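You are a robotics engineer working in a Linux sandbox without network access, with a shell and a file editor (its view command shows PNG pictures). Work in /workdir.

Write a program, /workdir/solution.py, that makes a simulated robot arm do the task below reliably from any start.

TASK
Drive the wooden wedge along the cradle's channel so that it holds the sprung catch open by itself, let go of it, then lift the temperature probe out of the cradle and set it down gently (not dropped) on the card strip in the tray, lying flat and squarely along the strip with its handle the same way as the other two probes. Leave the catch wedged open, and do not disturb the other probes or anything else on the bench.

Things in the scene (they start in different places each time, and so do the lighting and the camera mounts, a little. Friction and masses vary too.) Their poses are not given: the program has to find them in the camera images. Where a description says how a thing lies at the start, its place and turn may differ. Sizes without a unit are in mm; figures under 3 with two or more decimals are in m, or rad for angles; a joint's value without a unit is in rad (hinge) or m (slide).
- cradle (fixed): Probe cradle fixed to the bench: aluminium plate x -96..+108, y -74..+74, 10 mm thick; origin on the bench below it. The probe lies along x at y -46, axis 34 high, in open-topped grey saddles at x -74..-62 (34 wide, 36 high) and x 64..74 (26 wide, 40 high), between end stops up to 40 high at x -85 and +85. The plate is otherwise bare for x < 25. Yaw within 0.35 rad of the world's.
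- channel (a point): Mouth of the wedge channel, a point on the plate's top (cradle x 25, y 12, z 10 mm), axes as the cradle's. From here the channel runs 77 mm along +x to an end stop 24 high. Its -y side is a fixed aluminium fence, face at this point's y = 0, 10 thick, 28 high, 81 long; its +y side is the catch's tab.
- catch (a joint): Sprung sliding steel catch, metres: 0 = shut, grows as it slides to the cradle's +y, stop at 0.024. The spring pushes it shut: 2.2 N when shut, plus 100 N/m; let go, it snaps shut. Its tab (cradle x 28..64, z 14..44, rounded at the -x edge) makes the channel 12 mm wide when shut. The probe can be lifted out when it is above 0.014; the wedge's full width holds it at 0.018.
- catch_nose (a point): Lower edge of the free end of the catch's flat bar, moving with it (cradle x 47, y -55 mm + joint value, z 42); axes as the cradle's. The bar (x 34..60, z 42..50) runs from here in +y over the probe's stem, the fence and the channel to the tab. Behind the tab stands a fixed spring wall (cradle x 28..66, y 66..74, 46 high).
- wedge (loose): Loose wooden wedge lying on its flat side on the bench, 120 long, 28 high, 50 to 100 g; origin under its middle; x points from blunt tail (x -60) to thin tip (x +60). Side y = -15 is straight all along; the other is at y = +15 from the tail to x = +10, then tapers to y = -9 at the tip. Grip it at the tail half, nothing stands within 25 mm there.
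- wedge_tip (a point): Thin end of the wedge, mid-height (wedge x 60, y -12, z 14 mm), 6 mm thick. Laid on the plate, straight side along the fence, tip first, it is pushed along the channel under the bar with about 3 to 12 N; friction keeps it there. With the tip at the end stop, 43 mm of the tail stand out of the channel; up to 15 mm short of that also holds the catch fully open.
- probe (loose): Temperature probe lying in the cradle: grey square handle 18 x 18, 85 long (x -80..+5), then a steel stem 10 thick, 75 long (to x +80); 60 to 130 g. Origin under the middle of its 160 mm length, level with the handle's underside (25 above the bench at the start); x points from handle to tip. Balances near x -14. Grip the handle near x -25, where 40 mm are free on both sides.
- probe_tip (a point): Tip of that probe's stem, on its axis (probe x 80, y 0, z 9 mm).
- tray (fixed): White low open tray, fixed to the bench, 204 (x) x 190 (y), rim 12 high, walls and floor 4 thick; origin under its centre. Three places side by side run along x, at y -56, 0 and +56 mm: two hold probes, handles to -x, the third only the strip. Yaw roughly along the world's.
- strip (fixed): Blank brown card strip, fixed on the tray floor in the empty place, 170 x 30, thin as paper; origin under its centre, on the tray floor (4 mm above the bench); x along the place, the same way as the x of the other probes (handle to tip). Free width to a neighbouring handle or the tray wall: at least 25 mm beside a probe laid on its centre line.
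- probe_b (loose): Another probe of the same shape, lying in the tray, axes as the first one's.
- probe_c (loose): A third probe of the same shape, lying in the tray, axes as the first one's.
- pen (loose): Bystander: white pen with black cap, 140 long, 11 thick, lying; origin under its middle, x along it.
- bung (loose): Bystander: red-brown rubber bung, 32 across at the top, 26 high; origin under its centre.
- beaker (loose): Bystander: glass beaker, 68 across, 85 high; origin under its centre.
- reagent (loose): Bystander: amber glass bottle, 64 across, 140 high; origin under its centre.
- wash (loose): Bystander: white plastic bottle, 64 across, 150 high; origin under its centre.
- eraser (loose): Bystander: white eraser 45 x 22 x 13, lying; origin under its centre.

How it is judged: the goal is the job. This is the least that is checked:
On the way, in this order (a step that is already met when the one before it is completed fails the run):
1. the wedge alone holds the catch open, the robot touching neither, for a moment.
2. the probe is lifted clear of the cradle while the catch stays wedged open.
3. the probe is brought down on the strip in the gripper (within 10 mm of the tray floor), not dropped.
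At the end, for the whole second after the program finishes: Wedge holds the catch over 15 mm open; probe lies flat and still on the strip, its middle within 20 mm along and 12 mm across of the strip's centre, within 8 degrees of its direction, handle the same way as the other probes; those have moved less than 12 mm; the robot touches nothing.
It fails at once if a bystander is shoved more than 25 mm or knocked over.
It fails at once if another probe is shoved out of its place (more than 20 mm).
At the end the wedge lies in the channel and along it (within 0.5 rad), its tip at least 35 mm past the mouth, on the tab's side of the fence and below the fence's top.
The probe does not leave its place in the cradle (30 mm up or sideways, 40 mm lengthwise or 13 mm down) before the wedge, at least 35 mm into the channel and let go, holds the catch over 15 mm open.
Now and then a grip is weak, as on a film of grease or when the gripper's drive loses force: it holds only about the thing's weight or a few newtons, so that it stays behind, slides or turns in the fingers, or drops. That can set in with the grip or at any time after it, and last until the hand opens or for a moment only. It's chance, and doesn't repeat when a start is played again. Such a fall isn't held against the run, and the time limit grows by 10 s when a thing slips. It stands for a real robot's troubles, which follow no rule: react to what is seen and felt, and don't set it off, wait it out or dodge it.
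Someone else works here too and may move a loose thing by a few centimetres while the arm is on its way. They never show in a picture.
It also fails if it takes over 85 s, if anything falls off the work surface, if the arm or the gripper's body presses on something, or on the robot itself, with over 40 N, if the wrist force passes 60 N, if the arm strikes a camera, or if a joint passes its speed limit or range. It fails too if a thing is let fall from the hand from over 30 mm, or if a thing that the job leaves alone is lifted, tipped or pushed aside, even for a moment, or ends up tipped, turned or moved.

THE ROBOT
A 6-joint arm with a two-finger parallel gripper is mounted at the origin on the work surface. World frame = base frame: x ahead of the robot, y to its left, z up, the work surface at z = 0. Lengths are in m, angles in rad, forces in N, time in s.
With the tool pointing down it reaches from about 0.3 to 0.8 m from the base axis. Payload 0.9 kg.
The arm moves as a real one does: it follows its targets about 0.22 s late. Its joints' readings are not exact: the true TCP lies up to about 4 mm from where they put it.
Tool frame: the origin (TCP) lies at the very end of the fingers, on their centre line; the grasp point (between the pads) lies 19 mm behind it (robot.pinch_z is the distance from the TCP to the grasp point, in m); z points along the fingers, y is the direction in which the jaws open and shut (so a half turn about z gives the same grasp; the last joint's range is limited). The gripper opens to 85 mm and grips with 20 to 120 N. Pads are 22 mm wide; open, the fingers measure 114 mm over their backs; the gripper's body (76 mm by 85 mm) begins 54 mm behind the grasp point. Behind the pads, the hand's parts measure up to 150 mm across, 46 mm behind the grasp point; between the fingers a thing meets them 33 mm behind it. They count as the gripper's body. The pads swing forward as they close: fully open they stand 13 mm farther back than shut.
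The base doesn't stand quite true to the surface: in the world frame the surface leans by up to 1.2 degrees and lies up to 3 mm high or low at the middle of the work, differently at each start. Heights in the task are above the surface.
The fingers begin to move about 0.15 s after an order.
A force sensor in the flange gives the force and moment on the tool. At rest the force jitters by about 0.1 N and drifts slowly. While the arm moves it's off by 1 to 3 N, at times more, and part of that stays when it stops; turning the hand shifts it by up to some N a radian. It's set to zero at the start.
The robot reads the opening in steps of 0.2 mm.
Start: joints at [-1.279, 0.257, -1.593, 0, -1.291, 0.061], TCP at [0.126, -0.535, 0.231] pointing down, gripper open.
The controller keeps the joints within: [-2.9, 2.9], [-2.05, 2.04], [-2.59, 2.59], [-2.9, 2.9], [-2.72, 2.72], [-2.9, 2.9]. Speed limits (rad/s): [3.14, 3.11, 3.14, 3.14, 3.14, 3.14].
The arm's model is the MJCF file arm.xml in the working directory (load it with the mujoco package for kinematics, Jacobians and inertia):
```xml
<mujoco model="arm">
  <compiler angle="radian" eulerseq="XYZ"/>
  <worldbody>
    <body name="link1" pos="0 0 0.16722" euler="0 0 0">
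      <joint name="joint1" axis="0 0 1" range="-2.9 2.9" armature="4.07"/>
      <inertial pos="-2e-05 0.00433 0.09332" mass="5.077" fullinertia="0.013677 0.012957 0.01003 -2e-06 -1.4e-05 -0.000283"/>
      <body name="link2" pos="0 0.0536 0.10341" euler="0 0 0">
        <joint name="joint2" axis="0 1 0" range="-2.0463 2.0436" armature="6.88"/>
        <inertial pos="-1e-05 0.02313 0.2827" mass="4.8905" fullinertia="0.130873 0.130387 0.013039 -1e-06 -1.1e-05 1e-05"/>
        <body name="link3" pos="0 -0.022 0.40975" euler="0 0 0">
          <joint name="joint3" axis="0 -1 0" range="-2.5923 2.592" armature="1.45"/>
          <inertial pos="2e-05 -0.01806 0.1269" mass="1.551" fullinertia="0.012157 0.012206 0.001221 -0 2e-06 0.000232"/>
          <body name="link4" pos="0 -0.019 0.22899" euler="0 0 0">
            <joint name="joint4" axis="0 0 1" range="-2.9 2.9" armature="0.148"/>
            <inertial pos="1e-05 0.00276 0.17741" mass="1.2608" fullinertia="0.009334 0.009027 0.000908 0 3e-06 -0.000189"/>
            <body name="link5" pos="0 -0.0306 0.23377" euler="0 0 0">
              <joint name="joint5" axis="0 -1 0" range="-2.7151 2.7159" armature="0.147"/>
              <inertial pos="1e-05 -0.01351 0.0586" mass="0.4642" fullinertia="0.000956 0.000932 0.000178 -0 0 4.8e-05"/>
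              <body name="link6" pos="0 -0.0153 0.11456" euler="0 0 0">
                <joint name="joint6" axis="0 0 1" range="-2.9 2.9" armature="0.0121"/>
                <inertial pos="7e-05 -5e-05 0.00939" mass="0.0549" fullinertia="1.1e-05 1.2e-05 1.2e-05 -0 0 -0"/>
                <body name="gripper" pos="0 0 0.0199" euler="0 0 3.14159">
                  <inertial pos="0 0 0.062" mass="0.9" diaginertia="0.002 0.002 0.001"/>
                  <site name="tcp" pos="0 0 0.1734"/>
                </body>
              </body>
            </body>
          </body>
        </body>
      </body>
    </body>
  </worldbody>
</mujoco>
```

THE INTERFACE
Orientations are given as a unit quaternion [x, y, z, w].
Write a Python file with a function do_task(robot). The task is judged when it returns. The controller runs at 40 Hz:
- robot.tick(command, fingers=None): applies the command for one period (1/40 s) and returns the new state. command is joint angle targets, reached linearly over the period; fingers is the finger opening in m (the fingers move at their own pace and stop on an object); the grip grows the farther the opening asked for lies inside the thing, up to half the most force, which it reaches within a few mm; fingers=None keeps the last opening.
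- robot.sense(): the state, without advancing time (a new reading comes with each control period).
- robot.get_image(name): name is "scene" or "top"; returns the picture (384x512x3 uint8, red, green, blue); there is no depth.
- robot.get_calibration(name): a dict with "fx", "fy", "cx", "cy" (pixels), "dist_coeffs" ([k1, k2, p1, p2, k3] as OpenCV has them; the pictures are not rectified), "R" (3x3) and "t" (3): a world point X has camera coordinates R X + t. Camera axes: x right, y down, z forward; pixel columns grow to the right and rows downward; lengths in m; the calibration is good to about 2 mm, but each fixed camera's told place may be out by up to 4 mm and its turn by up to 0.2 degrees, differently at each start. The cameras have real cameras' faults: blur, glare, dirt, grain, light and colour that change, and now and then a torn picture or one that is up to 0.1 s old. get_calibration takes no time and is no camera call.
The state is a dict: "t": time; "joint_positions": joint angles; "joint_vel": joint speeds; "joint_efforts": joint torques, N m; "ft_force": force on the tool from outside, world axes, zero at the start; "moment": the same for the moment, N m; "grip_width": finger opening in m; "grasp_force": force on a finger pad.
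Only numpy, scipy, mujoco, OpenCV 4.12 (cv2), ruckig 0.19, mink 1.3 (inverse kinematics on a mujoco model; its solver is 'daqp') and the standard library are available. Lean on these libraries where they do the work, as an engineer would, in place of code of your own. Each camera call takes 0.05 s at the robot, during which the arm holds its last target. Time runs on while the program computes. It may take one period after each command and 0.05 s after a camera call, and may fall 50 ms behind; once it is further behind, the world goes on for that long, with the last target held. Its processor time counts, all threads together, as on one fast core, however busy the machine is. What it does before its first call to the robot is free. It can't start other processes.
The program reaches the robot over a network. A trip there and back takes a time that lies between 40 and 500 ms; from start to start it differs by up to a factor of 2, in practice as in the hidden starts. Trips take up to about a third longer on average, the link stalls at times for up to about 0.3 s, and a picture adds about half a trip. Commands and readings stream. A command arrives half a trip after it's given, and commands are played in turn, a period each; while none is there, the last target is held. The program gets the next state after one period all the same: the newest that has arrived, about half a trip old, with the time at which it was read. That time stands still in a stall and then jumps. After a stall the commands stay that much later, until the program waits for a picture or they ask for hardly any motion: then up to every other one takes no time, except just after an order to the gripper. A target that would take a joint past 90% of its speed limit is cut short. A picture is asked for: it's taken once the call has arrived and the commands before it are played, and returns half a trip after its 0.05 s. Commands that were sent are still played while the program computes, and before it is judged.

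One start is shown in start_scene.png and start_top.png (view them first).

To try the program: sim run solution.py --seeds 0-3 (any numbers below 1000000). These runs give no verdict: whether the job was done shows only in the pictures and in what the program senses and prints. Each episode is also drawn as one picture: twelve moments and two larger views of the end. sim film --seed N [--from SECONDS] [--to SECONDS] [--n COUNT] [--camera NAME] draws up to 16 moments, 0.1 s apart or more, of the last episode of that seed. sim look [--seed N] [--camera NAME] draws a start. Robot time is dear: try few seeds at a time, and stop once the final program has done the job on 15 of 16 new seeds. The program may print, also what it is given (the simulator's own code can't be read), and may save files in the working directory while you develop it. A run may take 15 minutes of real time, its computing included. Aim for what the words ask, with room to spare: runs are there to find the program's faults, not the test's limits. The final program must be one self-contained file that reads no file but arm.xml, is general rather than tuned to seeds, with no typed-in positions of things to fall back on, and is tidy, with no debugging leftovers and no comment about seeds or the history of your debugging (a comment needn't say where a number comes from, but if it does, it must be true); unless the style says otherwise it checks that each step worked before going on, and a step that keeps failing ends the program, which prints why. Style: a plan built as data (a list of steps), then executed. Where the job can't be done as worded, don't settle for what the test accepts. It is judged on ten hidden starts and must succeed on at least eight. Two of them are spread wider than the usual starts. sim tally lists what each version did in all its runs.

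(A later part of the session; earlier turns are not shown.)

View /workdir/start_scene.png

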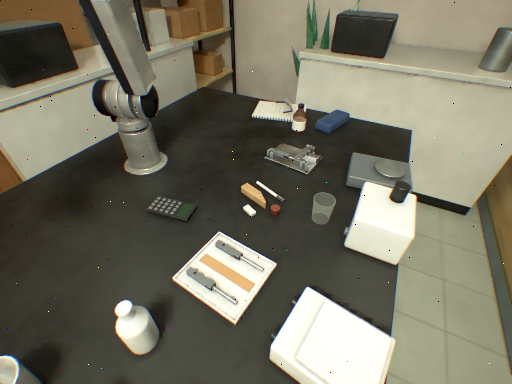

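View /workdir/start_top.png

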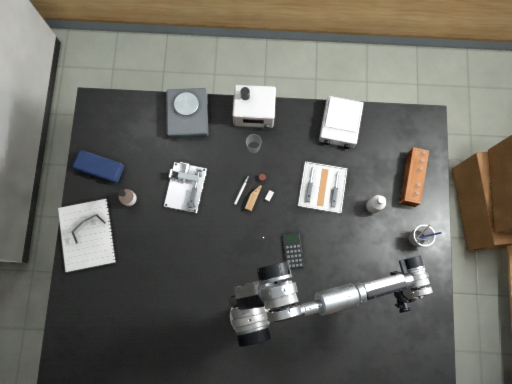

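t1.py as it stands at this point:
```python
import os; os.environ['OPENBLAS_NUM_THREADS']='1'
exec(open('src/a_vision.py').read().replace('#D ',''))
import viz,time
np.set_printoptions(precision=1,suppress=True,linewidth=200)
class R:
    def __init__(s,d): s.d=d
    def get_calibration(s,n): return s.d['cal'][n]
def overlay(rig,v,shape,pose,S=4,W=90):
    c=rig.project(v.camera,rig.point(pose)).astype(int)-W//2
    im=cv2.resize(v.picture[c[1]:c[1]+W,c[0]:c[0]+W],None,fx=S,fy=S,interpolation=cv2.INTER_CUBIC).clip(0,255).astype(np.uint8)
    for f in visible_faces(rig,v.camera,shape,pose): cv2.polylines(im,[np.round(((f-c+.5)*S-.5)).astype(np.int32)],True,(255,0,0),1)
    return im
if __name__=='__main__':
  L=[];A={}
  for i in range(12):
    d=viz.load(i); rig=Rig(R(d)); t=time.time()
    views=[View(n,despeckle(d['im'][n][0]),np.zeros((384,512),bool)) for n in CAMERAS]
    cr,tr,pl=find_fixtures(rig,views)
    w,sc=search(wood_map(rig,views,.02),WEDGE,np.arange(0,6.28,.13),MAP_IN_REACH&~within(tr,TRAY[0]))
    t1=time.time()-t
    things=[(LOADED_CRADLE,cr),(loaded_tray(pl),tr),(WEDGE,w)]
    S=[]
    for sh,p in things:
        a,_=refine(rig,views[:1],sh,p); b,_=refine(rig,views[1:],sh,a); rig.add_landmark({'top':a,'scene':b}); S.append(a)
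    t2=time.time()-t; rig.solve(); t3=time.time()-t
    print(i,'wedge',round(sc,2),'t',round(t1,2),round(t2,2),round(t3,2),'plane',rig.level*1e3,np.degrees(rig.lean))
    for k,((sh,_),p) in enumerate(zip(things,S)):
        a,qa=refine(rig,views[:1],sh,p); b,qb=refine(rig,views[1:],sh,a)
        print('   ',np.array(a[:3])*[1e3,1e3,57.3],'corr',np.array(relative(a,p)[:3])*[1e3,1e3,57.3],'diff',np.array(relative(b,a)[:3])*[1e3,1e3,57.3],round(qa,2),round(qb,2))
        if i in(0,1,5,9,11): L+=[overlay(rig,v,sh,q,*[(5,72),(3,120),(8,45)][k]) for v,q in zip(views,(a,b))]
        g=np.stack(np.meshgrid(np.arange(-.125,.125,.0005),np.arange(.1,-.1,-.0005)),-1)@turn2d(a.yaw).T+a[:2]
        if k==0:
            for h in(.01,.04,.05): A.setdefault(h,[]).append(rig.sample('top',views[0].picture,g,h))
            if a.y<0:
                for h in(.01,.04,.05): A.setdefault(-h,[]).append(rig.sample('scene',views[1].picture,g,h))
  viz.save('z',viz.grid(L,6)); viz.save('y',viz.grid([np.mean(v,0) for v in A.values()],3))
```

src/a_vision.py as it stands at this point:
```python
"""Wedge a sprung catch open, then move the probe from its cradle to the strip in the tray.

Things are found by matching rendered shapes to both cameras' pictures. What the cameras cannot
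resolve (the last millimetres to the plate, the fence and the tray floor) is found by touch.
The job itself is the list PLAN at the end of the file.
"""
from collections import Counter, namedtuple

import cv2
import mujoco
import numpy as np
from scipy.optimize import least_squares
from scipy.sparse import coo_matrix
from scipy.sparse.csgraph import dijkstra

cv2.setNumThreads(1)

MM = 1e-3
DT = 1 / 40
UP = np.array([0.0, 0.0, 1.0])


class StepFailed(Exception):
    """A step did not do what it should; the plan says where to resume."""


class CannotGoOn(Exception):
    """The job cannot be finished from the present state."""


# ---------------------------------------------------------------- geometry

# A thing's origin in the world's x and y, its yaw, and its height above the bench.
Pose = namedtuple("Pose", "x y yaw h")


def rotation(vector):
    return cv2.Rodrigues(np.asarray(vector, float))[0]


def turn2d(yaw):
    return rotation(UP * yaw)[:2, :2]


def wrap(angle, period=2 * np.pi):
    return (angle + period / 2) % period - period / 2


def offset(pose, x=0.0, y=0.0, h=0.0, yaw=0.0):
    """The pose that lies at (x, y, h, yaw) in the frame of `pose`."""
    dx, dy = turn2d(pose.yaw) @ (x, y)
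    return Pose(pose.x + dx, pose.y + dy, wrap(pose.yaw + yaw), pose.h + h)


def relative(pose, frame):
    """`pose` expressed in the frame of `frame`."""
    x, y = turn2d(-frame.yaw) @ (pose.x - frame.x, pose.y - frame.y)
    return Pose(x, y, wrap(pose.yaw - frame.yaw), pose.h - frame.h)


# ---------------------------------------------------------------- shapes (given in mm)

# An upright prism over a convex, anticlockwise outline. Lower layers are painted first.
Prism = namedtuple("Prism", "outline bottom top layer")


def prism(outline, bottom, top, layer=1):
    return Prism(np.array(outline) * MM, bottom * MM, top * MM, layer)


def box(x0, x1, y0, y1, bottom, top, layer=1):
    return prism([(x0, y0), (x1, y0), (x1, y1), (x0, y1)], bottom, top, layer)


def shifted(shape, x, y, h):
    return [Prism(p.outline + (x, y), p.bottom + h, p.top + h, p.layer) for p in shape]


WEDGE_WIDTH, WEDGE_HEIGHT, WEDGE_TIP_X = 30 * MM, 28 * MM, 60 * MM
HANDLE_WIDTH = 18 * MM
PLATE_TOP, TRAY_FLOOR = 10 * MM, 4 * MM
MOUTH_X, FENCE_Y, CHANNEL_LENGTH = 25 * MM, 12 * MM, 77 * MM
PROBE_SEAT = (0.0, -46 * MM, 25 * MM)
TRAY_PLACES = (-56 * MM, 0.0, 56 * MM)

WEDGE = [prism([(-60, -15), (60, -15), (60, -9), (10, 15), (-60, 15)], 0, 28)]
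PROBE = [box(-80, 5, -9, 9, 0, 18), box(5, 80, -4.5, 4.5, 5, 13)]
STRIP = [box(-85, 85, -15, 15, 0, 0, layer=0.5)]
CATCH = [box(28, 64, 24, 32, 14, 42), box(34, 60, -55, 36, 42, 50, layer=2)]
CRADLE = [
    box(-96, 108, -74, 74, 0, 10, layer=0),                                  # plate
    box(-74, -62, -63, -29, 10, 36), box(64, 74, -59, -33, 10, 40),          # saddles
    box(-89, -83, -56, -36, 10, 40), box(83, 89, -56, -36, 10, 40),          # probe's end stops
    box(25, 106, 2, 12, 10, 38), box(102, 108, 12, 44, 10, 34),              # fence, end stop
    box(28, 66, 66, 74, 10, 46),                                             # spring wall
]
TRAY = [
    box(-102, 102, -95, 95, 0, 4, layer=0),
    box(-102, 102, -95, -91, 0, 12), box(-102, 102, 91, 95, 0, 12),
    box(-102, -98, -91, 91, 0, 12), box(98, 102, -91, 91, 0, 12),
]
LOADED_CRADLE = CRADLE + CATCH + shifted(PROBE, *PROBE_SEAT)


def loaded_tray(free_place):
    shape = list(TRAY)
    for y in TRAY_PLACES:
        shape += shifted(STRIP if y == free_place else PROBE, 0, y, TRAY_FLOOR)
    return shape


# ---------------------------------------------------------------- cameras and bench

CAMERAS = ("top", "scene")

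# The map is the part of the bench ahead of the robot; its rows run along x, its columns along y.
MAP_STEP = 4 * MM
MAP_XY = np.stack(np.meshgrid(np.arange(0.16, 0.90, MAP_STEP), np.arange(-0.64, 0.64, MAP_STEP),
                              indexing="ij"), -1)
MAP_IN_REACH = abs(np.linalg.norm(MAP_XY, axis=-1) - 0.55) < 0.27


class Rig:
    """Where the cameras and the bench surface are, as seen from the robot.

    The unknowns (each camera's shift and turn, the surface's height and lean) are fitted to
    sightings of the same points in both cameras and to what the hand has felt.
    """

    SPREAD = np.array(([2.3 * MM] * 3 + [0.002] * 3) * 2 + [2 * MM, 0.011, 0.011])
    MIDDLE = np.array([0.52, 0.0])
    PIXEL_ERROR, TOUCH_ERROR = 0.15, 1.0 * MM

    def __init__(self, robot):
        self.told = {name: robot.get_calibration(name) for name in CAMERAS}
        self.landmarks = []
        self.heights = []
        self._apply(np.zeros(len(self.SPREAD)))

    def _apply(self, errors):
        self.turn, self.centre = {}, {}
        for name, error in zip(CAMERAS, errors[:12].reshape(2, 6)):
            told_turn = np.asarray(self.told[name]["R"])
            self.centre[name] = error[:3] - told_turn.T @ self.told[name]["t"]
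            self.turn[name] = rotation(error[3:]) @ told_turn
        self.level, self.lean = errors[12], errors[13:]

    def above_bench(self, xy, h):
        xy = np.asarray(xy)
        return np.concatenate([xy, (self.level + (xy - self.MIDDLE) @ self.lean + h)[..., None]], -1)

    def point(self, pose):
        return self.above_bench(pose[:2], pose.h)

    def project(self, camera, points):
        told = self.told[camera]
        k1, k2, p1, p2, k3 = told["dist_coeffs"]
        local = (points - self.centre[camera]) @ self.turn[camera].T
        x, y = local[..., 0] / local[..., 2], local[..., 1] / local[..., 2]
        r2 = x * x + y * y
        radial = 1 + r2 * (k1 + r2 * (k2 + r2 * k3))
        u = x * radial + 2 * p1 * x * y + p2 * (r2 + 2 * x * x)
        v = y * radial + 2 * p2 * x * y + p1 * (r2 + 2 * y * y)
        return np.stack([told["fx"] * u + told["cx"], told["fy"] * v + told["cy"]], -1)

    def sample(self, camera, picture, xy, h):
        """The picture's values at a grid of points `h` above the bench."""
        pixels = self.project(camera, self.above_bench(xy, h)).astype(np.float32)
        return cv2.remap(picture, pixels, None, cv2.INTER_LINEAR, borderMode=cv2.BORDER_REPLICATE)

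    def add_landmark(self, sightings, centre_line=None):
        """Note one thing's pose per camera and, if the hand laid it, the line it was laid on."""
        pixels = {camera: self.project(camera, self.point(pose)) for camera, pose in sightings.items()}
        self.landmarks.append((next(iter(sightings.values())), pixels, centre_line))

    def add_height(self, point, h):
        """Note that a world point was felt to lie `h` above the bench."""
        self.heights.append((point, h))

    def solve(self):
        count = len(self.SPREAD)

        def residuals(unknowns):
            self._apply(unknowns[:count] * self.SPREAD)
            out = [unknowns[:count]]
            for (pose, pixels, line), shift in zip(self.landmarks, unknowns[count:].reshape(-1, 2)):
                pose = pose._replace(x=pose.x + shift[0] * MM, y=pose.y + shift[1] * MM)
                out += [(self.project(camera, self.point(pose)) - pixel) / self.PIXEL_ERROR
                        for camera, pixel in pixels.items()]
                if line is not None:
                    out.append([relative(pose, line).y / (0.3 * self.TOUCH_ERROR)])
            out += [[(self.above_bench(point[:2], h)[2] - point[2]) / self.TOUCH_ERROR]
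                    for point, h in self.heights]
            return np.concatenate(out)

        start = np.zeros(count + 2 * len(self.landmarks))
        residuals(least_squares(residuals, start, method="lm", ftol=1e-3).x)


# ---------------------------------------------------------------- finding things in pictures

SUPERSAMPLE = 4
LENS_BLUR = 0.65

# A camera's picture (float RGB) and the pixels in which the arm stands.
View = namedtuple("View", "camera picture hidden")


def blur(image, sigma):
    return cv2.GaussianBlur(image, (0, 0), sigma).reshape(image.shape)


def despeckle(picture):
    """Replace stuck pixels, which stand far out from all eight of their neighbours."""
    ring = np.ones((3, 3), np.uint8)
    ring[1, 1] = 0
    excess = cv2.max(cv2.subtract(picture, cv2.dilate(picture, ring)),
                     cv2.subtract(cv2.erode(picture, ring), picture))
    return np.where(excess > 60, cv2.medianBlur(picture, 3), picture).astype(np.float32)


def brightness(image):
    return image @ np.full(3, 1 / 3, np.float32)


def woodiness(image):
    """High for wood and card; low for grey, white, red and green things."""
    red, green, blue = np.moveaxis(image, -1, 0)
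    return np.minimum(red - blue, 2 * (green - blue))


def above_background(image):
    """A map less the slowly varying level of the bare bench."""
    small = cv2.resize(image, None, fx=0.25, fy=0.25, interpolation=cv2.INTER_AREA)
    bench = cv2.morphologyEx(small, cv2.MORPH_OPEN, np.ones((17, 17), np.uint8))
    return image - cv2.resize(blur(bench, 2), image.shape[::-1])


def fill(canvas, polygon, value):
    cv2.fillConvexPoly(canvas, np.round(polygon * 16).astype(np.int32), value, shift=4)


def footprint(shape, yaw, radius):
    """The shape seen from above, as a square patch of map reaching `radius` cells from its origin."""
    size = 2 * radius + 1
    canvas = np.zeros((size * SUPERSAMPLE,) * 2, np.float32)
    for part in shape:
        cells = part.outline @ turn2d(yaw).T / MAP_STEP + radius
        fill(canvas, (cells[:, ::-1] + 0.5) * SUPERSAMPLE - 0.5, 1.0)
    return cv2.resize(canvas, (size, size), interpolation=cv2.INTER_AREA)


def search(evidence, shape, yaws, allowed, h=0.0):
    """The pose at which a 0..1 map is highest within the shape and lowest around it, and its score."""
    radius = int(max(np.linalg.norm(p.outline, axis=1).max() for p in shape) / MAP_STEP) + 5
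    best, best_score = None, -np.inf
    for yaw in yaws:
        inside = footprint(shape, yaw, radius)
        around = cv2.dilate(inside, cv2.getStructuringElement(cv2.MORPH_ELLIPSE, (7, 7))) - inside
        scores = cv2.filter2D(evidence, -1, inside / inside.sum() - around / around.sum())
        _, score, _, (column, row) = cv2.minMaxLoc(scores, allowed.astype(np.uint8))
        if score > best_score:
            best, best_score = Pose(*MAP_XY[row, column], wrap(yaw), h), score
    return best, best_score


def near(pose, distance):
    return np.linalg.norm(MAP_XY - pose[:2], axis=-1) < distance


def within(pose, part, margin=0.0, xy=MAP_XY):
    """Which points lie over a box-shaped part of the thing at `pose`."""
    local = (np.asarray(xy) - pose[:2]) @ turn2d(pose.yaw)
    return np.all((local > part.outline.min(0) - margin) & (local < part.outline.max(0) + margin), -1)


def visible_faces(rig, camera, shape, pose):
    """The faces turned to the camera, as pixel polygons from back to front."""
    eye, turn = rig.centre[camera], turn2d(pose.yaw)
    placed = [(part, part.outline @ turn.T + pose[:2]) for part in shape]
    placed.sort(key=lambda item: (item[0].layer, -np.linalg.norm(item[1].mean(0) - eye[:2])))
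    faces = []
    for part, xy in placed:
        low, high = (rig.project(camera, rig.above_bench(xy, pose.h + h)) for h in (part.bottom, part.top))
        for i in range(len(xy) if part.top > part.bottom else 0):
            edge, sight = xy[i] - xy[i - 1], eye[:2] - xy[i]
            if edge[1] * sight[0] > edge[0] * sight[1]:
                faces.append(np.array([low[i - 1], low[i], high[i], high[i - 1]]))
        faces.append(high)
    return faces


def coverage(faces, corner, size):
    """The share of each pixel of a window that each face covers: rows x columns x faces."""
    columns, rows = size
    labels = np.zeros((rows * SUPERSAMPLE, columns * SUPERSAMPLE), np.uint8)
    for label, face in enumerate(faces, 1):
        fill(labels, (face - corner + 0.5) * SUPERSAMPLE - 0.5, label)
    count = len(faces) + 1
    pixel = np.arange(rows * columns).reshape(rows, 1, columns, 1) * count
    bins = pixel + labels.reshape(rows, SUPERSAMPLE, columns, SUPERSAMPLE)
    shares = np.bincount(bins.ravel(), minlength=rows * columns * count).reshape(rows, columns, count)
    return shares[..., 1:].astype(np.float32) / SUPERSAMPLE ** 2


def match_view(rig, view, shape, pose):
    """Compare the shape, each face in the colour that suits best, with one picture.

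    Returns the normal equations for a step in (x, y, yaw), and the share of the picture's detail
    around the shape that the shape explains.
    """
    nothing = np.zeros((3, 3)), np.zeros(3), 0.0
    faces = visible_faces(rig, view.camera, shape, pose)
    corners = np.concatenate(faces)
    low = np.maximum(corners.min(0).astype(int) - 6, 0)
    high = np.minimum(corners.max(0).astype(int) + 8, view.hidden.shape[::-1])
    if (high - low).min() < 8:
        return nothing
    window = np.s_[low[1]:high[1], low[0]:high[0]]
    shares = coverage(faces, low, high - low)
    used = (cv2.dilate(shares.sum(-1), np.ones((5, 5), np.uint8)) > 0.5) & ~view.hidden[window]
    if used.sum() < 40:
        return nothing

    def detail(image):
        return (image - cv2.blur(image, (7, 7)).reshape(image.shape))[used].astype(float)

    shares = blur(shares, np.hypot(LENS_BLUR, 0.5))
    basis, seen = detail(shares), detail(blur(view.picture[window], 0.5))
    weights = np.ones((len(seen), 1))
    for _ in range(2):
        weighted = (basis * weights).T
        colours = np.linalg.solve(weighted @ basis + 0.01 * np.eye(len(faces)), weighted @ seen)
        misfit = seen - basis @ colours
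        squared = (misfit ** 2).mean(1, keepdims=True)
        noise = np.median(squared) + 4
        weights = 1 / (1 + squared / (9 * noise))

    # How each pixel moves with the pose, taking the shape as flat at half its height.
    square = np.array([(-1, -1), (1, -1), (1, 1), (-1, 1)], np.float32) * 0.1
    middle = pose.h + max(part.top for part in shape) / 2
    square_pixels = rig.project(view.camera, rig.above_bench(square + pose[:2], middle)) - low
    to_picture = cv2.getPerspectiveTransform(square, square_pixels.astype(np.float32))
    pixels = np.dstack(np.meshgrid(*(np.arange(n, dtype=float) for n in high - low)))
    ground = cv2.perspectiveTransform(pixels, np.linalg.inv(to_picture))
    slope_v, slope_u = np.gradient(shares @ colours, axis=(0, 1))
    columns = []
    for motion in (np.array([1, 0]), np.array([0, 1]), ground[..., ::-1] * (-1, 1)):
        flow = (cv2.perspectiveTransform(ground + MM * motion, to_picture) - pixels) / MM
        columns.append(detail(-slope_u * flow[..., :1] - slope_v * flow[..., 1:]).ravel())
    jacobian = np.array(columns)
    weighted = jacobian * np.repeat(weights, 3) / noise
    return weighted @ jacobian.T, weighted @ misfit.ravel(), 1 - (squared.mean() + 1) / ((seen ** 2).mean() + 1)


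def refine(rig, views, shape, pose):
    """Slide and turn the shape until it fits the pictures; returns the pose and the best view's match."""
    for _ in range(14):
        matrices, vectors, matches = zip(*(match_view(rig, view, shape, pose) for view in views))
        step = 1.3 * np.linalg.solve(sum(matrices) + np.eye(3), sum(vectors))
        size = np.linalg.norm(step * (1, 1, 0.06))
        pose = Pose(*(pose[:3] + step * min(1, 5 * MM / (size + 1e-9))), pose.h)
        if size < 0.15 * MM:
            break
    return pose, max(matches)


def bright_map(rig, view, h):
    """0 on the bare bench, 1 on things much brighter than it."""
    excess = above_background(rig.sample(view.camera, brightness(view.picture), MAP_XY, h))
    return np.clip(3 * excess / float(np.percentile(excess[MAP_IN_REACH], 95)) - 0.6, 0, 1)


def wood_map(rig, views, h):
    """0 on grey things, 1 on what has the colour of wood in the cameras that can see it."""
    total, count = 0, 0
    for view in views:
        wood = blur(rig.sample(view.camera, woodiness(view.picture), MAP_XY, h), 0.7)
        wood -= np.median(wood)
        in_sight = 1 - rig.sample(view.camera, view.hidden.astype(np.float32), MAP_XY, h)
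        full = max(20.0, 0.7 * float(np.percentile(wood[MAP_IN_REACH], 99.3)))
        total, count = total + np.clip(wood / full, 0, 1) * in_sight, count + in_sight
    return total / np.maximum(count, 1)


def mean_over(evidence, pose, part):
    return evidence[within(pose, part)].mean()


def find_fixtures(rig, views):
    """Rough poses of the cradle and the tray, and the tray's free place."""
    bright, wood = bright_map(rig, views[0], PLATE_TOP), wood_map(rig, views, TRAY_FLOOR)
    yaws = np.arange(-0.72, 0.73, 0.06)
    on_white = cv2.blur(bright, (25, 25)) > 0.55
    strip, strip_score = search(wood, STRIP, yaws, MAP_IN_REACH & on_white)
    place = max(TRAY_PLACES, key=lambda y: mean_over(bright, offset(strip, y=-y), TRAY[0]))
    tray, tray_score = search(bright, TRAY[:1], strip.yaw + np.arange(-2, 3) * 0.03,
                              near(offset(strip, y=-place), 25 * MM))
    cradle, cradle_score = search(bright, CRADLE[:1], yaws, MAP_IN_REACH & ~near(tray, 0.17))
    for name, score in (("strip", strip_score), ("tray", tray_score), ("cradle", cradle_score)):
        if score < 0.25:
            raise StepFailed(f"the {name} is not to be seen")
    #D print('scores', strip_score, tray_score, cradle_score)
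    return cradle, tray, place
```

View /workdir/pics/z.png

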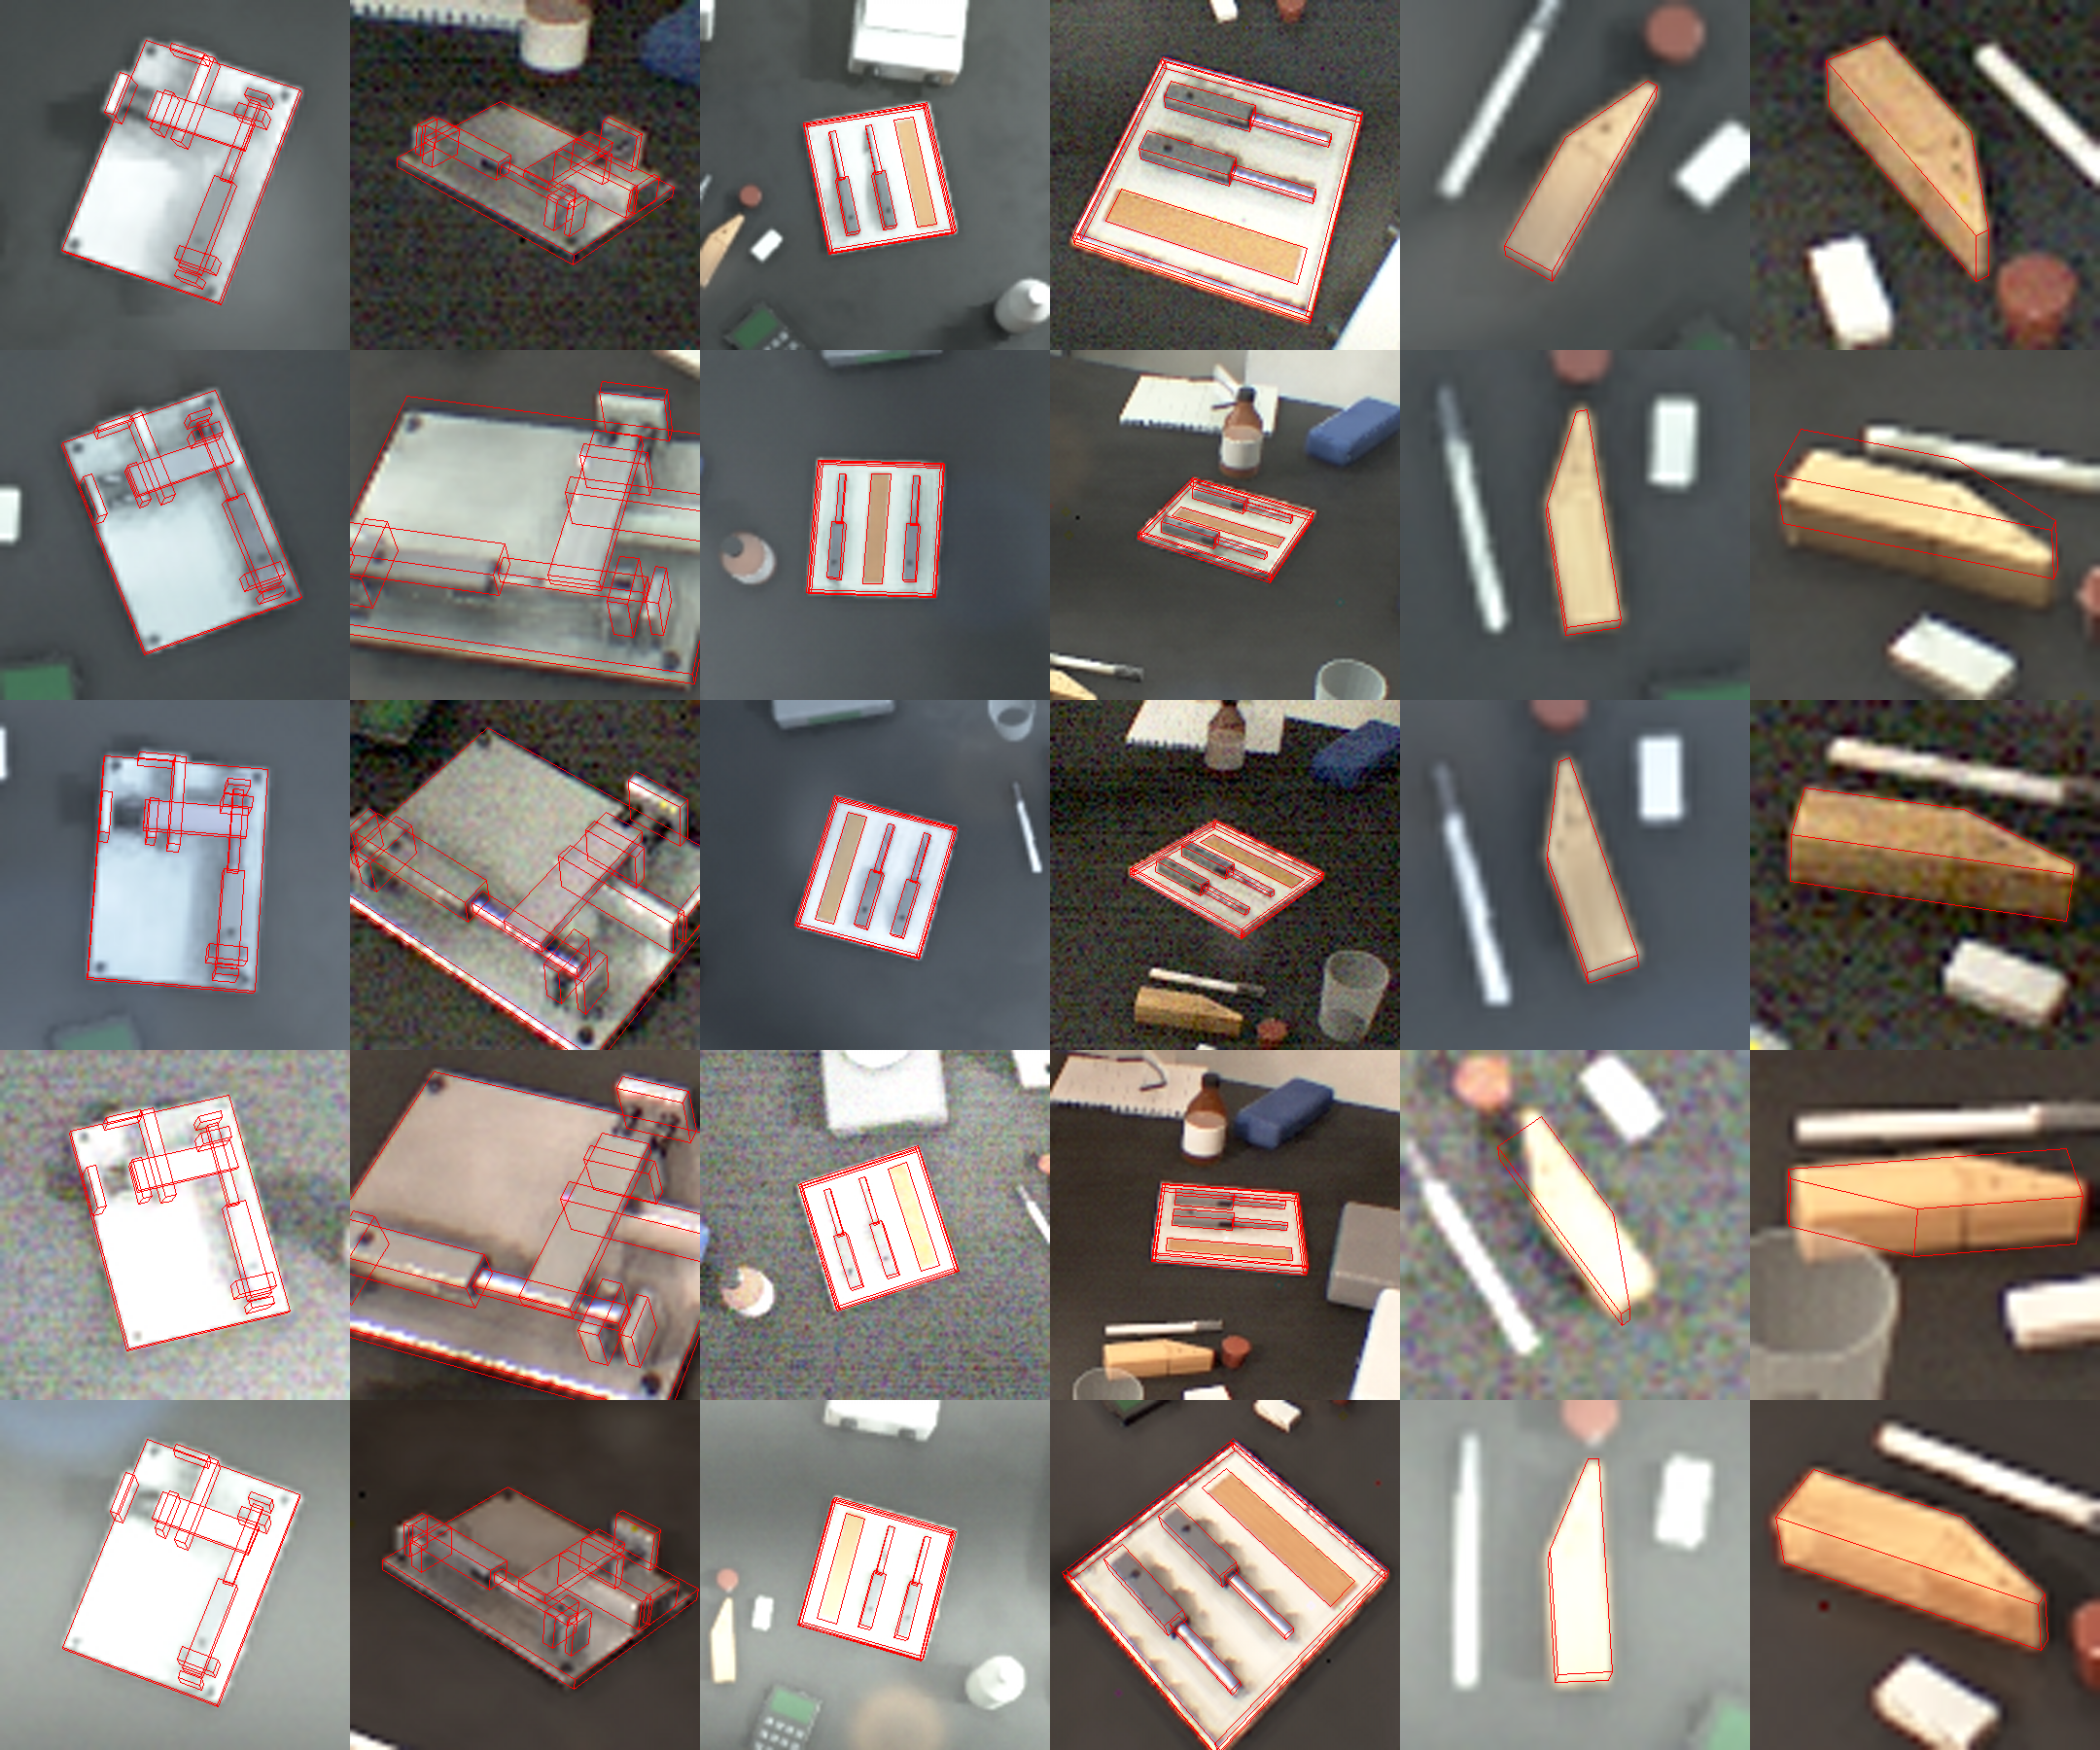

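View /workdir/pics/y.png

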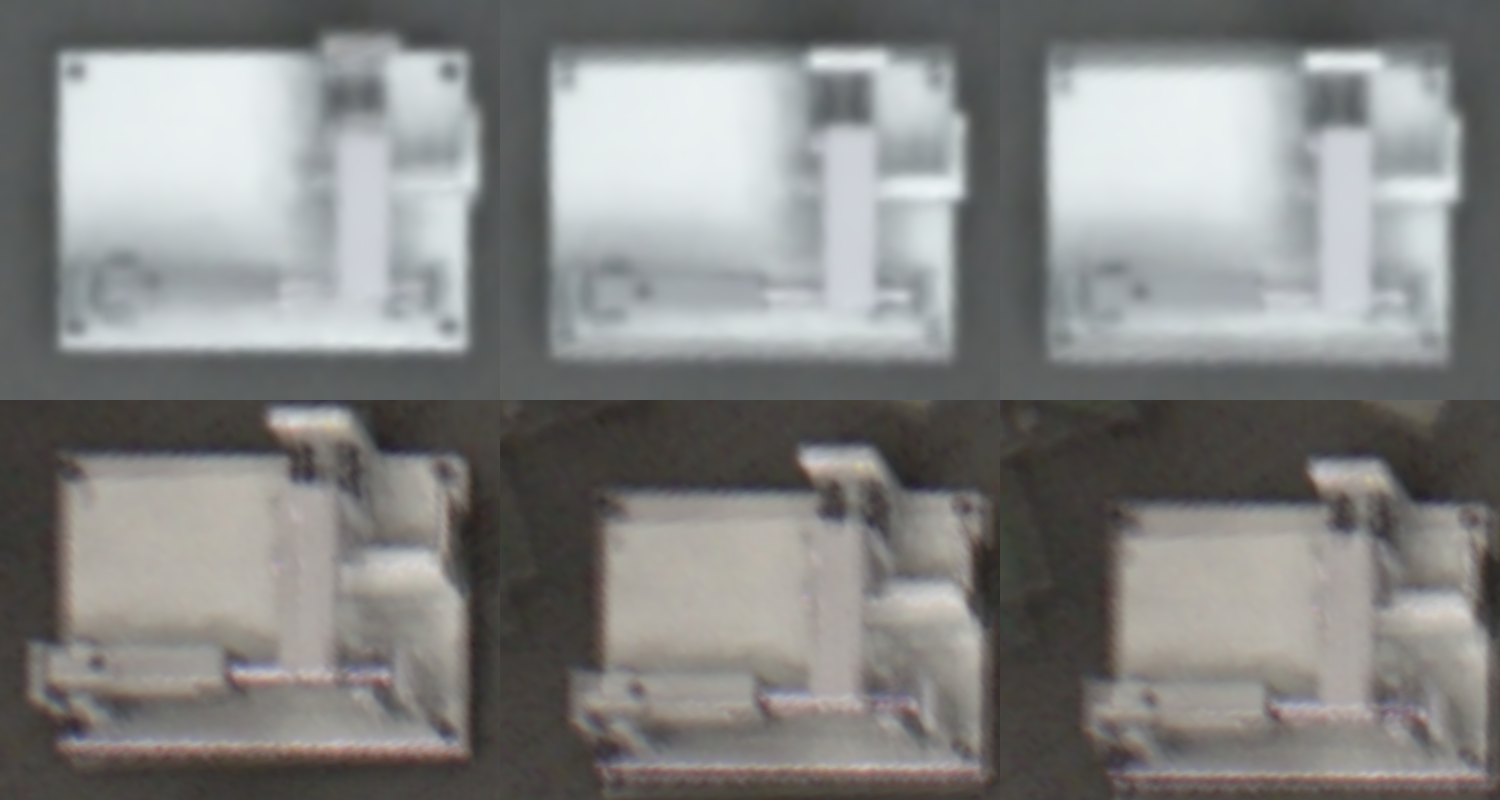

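```bash
cd /workdir; python - <<'E'
s=open('src/a_vision.py').read()
s=s.replace("""# spring wall
]""","""# spring wall
] + [box(x - 4, x + 4, y - 4, y + 4, 10, 10, layer=0.5) for x in (-87, 99) for y in (-64, 64)]  # screws""")
s=s.replace("def bright_map",'''def refine_around(rig, views, shape, pose):
    """As refine, for a pose that may be out by a centimetre or so."""
    starts = [offset(pose, 7 * MM * i, 7 * MM * j) for i in (-1, 0, 1) for j in (-2, -1, 0, 1, 2)]
    best = max(starts, key=lambda start: sum(match_view(rig, view, shape, start)[2] for view in views))
    return refine(rig, views, shape, best)


def bright_map''')
s=s.replace("0.15, 1.0 * MM","0.3, 1.0 * MM")
open('src/a_vision.py','w').write(s)
E
cat > t2.py <<'E'
exec(open('t1.py').read().split("if __name__")[0].replace(".replace('#D ','')",""))
import sys
for G,LENS_BLUR in((1,.65),(1,.45),(1.6,.45),(2.2,.45)):
  D=[];P=[]
  for i in range(12):
    d=viz.load(i); rig=Rig(R(d)); t=time.time()
    views=[View(n,despeckle(d['im'][n][0]),np.zeros((384,512),bool)) for n in CAMERAS]
    cr,tr,pl=find_fixtures(rig,views)
    w,sc=search(wood_map(rig,views,.02),WEDGE,np.arange(0,6.28,.13),MAP_IN_REACH&~within(tr,TRAY[0]))
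    views=[v._replace(picture=255*(v.picture/255)**G) for v in views]
    w=max((refine(rig,views[:1],WEDGE,p) for p in(w,offset(w,-.008,-.003,yaw=np.pi))),key=lambda r:r[1])[0]
    things=[(loaded_tray(pl),tr),(WEDGE,w),(LOADED_CRADLE,cr)]
    S=[]
    for sh,p in things:
        a,_=refine(rig,views[:1],sh,p); b,_=refine_around(rig,views[1:],sh,a); rig.add_landmark({'top':a,'scene':b}); S.append(a)
    rig.solve(); P.append([rig.level*1e3,*np.degrees(rig.lean),time.time()-t])
    for k,((sh,_),p) in enumerate(zip(things,S)):
        a,qa=refine(rig,views[:1],sh,p); b,qb=refine(rig,views[1:],sh,a)
        D.append([*np.array(relative(b,a)[:3])*[1e3,1e3,57.3],qa*100,qb*100])
  D=np.array(D).reshape(12,15); print(G,LENS_BLUR); print(D.mean(0)); print(D.std(0)); print(np.mean(P,0),np.std(P,0))
  if G==1.6: print(np.hstack([D,P]))
E
python t2.py
```

```text
1 0.65
[ 0.  -0.4  0.2 85.9 76.2 -0.7  1.   0.3 93.7 76.6  0.7 -0.6  0.2 80.7 64.2]
[1.3 0.6 0.3 2.8 7.1 1.  1.  0.8 2.4 7.7 0.9 1.1 0.4 1.9 2.6]
[ 0.2 -0.1  0.2  0.6] [0.7 0.3 0.4 0. ]
1 0.45
[ 0.2 -0.3  0.2 86.7 77.3 -0.6  0.7  0.4 95.3 78.4  0.7 -0.6  0.2 81.3 64.9]
[0.9 0.8 0.3 2.9 7.6 0.9 1.  0.9 2.4 7.8 0.9 1.1 0.4 1.9 2.9]
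[ 0.2 -0.1  0.2  0.5] [0.7 0.3 0.4 0. ]
1.6 0.45
[ 0.1 -0.4  0.2 84.1 74.5 -0.4  0.6  0.5 95.3 77.2  0.5 -0.3  0.3 78.7 60.3]
[1.1 0.7 0.3 4.2 9.1 0.9 1.  0.9 2.4 8.1 0.9 0.9 0.4 2.6 5. ]
[ 0.2 -0.1  0.2  0.5] [0.7 0.2 0.4 0. ]
[[-2.  -1.1  0.4 83.5 64.9 -1.   0.5  0.1 88.7 84.  -0.4  0.8  0.5 82.2 66.   1.5 -0.3  0.5  0.5]
 [ 1.5 -0.4 -0.5 88.3 73.7 -0.4  0.3 -1.1 98.  85.   0.1 -1.  -0.5 80.9 64.  -1.2  0.1  0.2  0.5]
 [ 0.   0.2  0.3 78.2 65.6 -0.7  0.6  0.9 95.8 72.9 -1.1 -0.4  0.7 73.9 61.6  0.3 -0.1  0.4  0.5]
 [ 0.5 -0.8  1.  83.1 81.3 -0.2  1.3  2.4 96.9 69.9  1.5 -0.1  0.5 78.7 56.6 -0.2  0.3  0.1  0.5]
 [-0.3 -0.9 -0.  82.4 76.3  0.1  0.5 -0.6 95.  80.3  0.3  0.1  0.6 78.6 61.   0.8 -0.1 -0.2  0.5]
 [-0.5 -0.7  0.3 88.3 78.6  1.4  1.   0.4 96.  77.8  0.7 -0.9  0.2 78.9 55.6 -0.2  0.1  1.   0.5]
 [ 1.1 -0.3  0.  78.4 86.7 -0.4  2.3  1.4 96.6 61.1  1.4 -0.9  0.1 77.5 59.5  0.6 -0.4  0.1  0.5]
 [-0.3  0.8  0.5 88.1 81.8  0.1  0.5  0.8 95.9 66.9 -0.1 -0.4 -0.2 75.  59.2  1.1  0.1  0.7  0.5]
 [-0.2 -0.3 -0.1 76.7 63.1  0.6 -1.6  0.5 95.9 90.2  0.3  1.5 -0.3 76.3 69.5 -0.1  0.1  0.2  0.5]
 [-1.4  0.7 -0.1 88.8 89.8 -1.5 -0.3 -0.9 92.5 75.9  0.2 -0.1  0.1 80.4 48.9  0.3 -0.1 -0.3  0.5]
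 [ 0.6 -1.7  0.1 86.6 71.2 -1.2  2.1  0.9 97.  77.3  0.8 -0.3  0.6 80.1 60.6  0.4 -0.6  0.3  0.5]
 [ 2.1 -0.   0.3 86.3 61.5 -1.7  0.5  0.5 95.  84.6  2.4 -2.1  0.9 82.6 61.1 -0.9 -0.1 -0.4  0.6]]
2.2 0.45
[-0.  -0.3  0.2 81.5 71.7 -0.2  0.2  0.5 94.1 74.9  0.8 -0.8  0.4 75.9 56.2]
[ 0.9  0.6  0.4  5.5 10.   1.   1.   1.   2.4  8.2  1.3  1.8  0.5  3.7  5.5]
[ 0.3 -0.1  0.3  0.5] [0.7 0.2 0.4 0. ]
```

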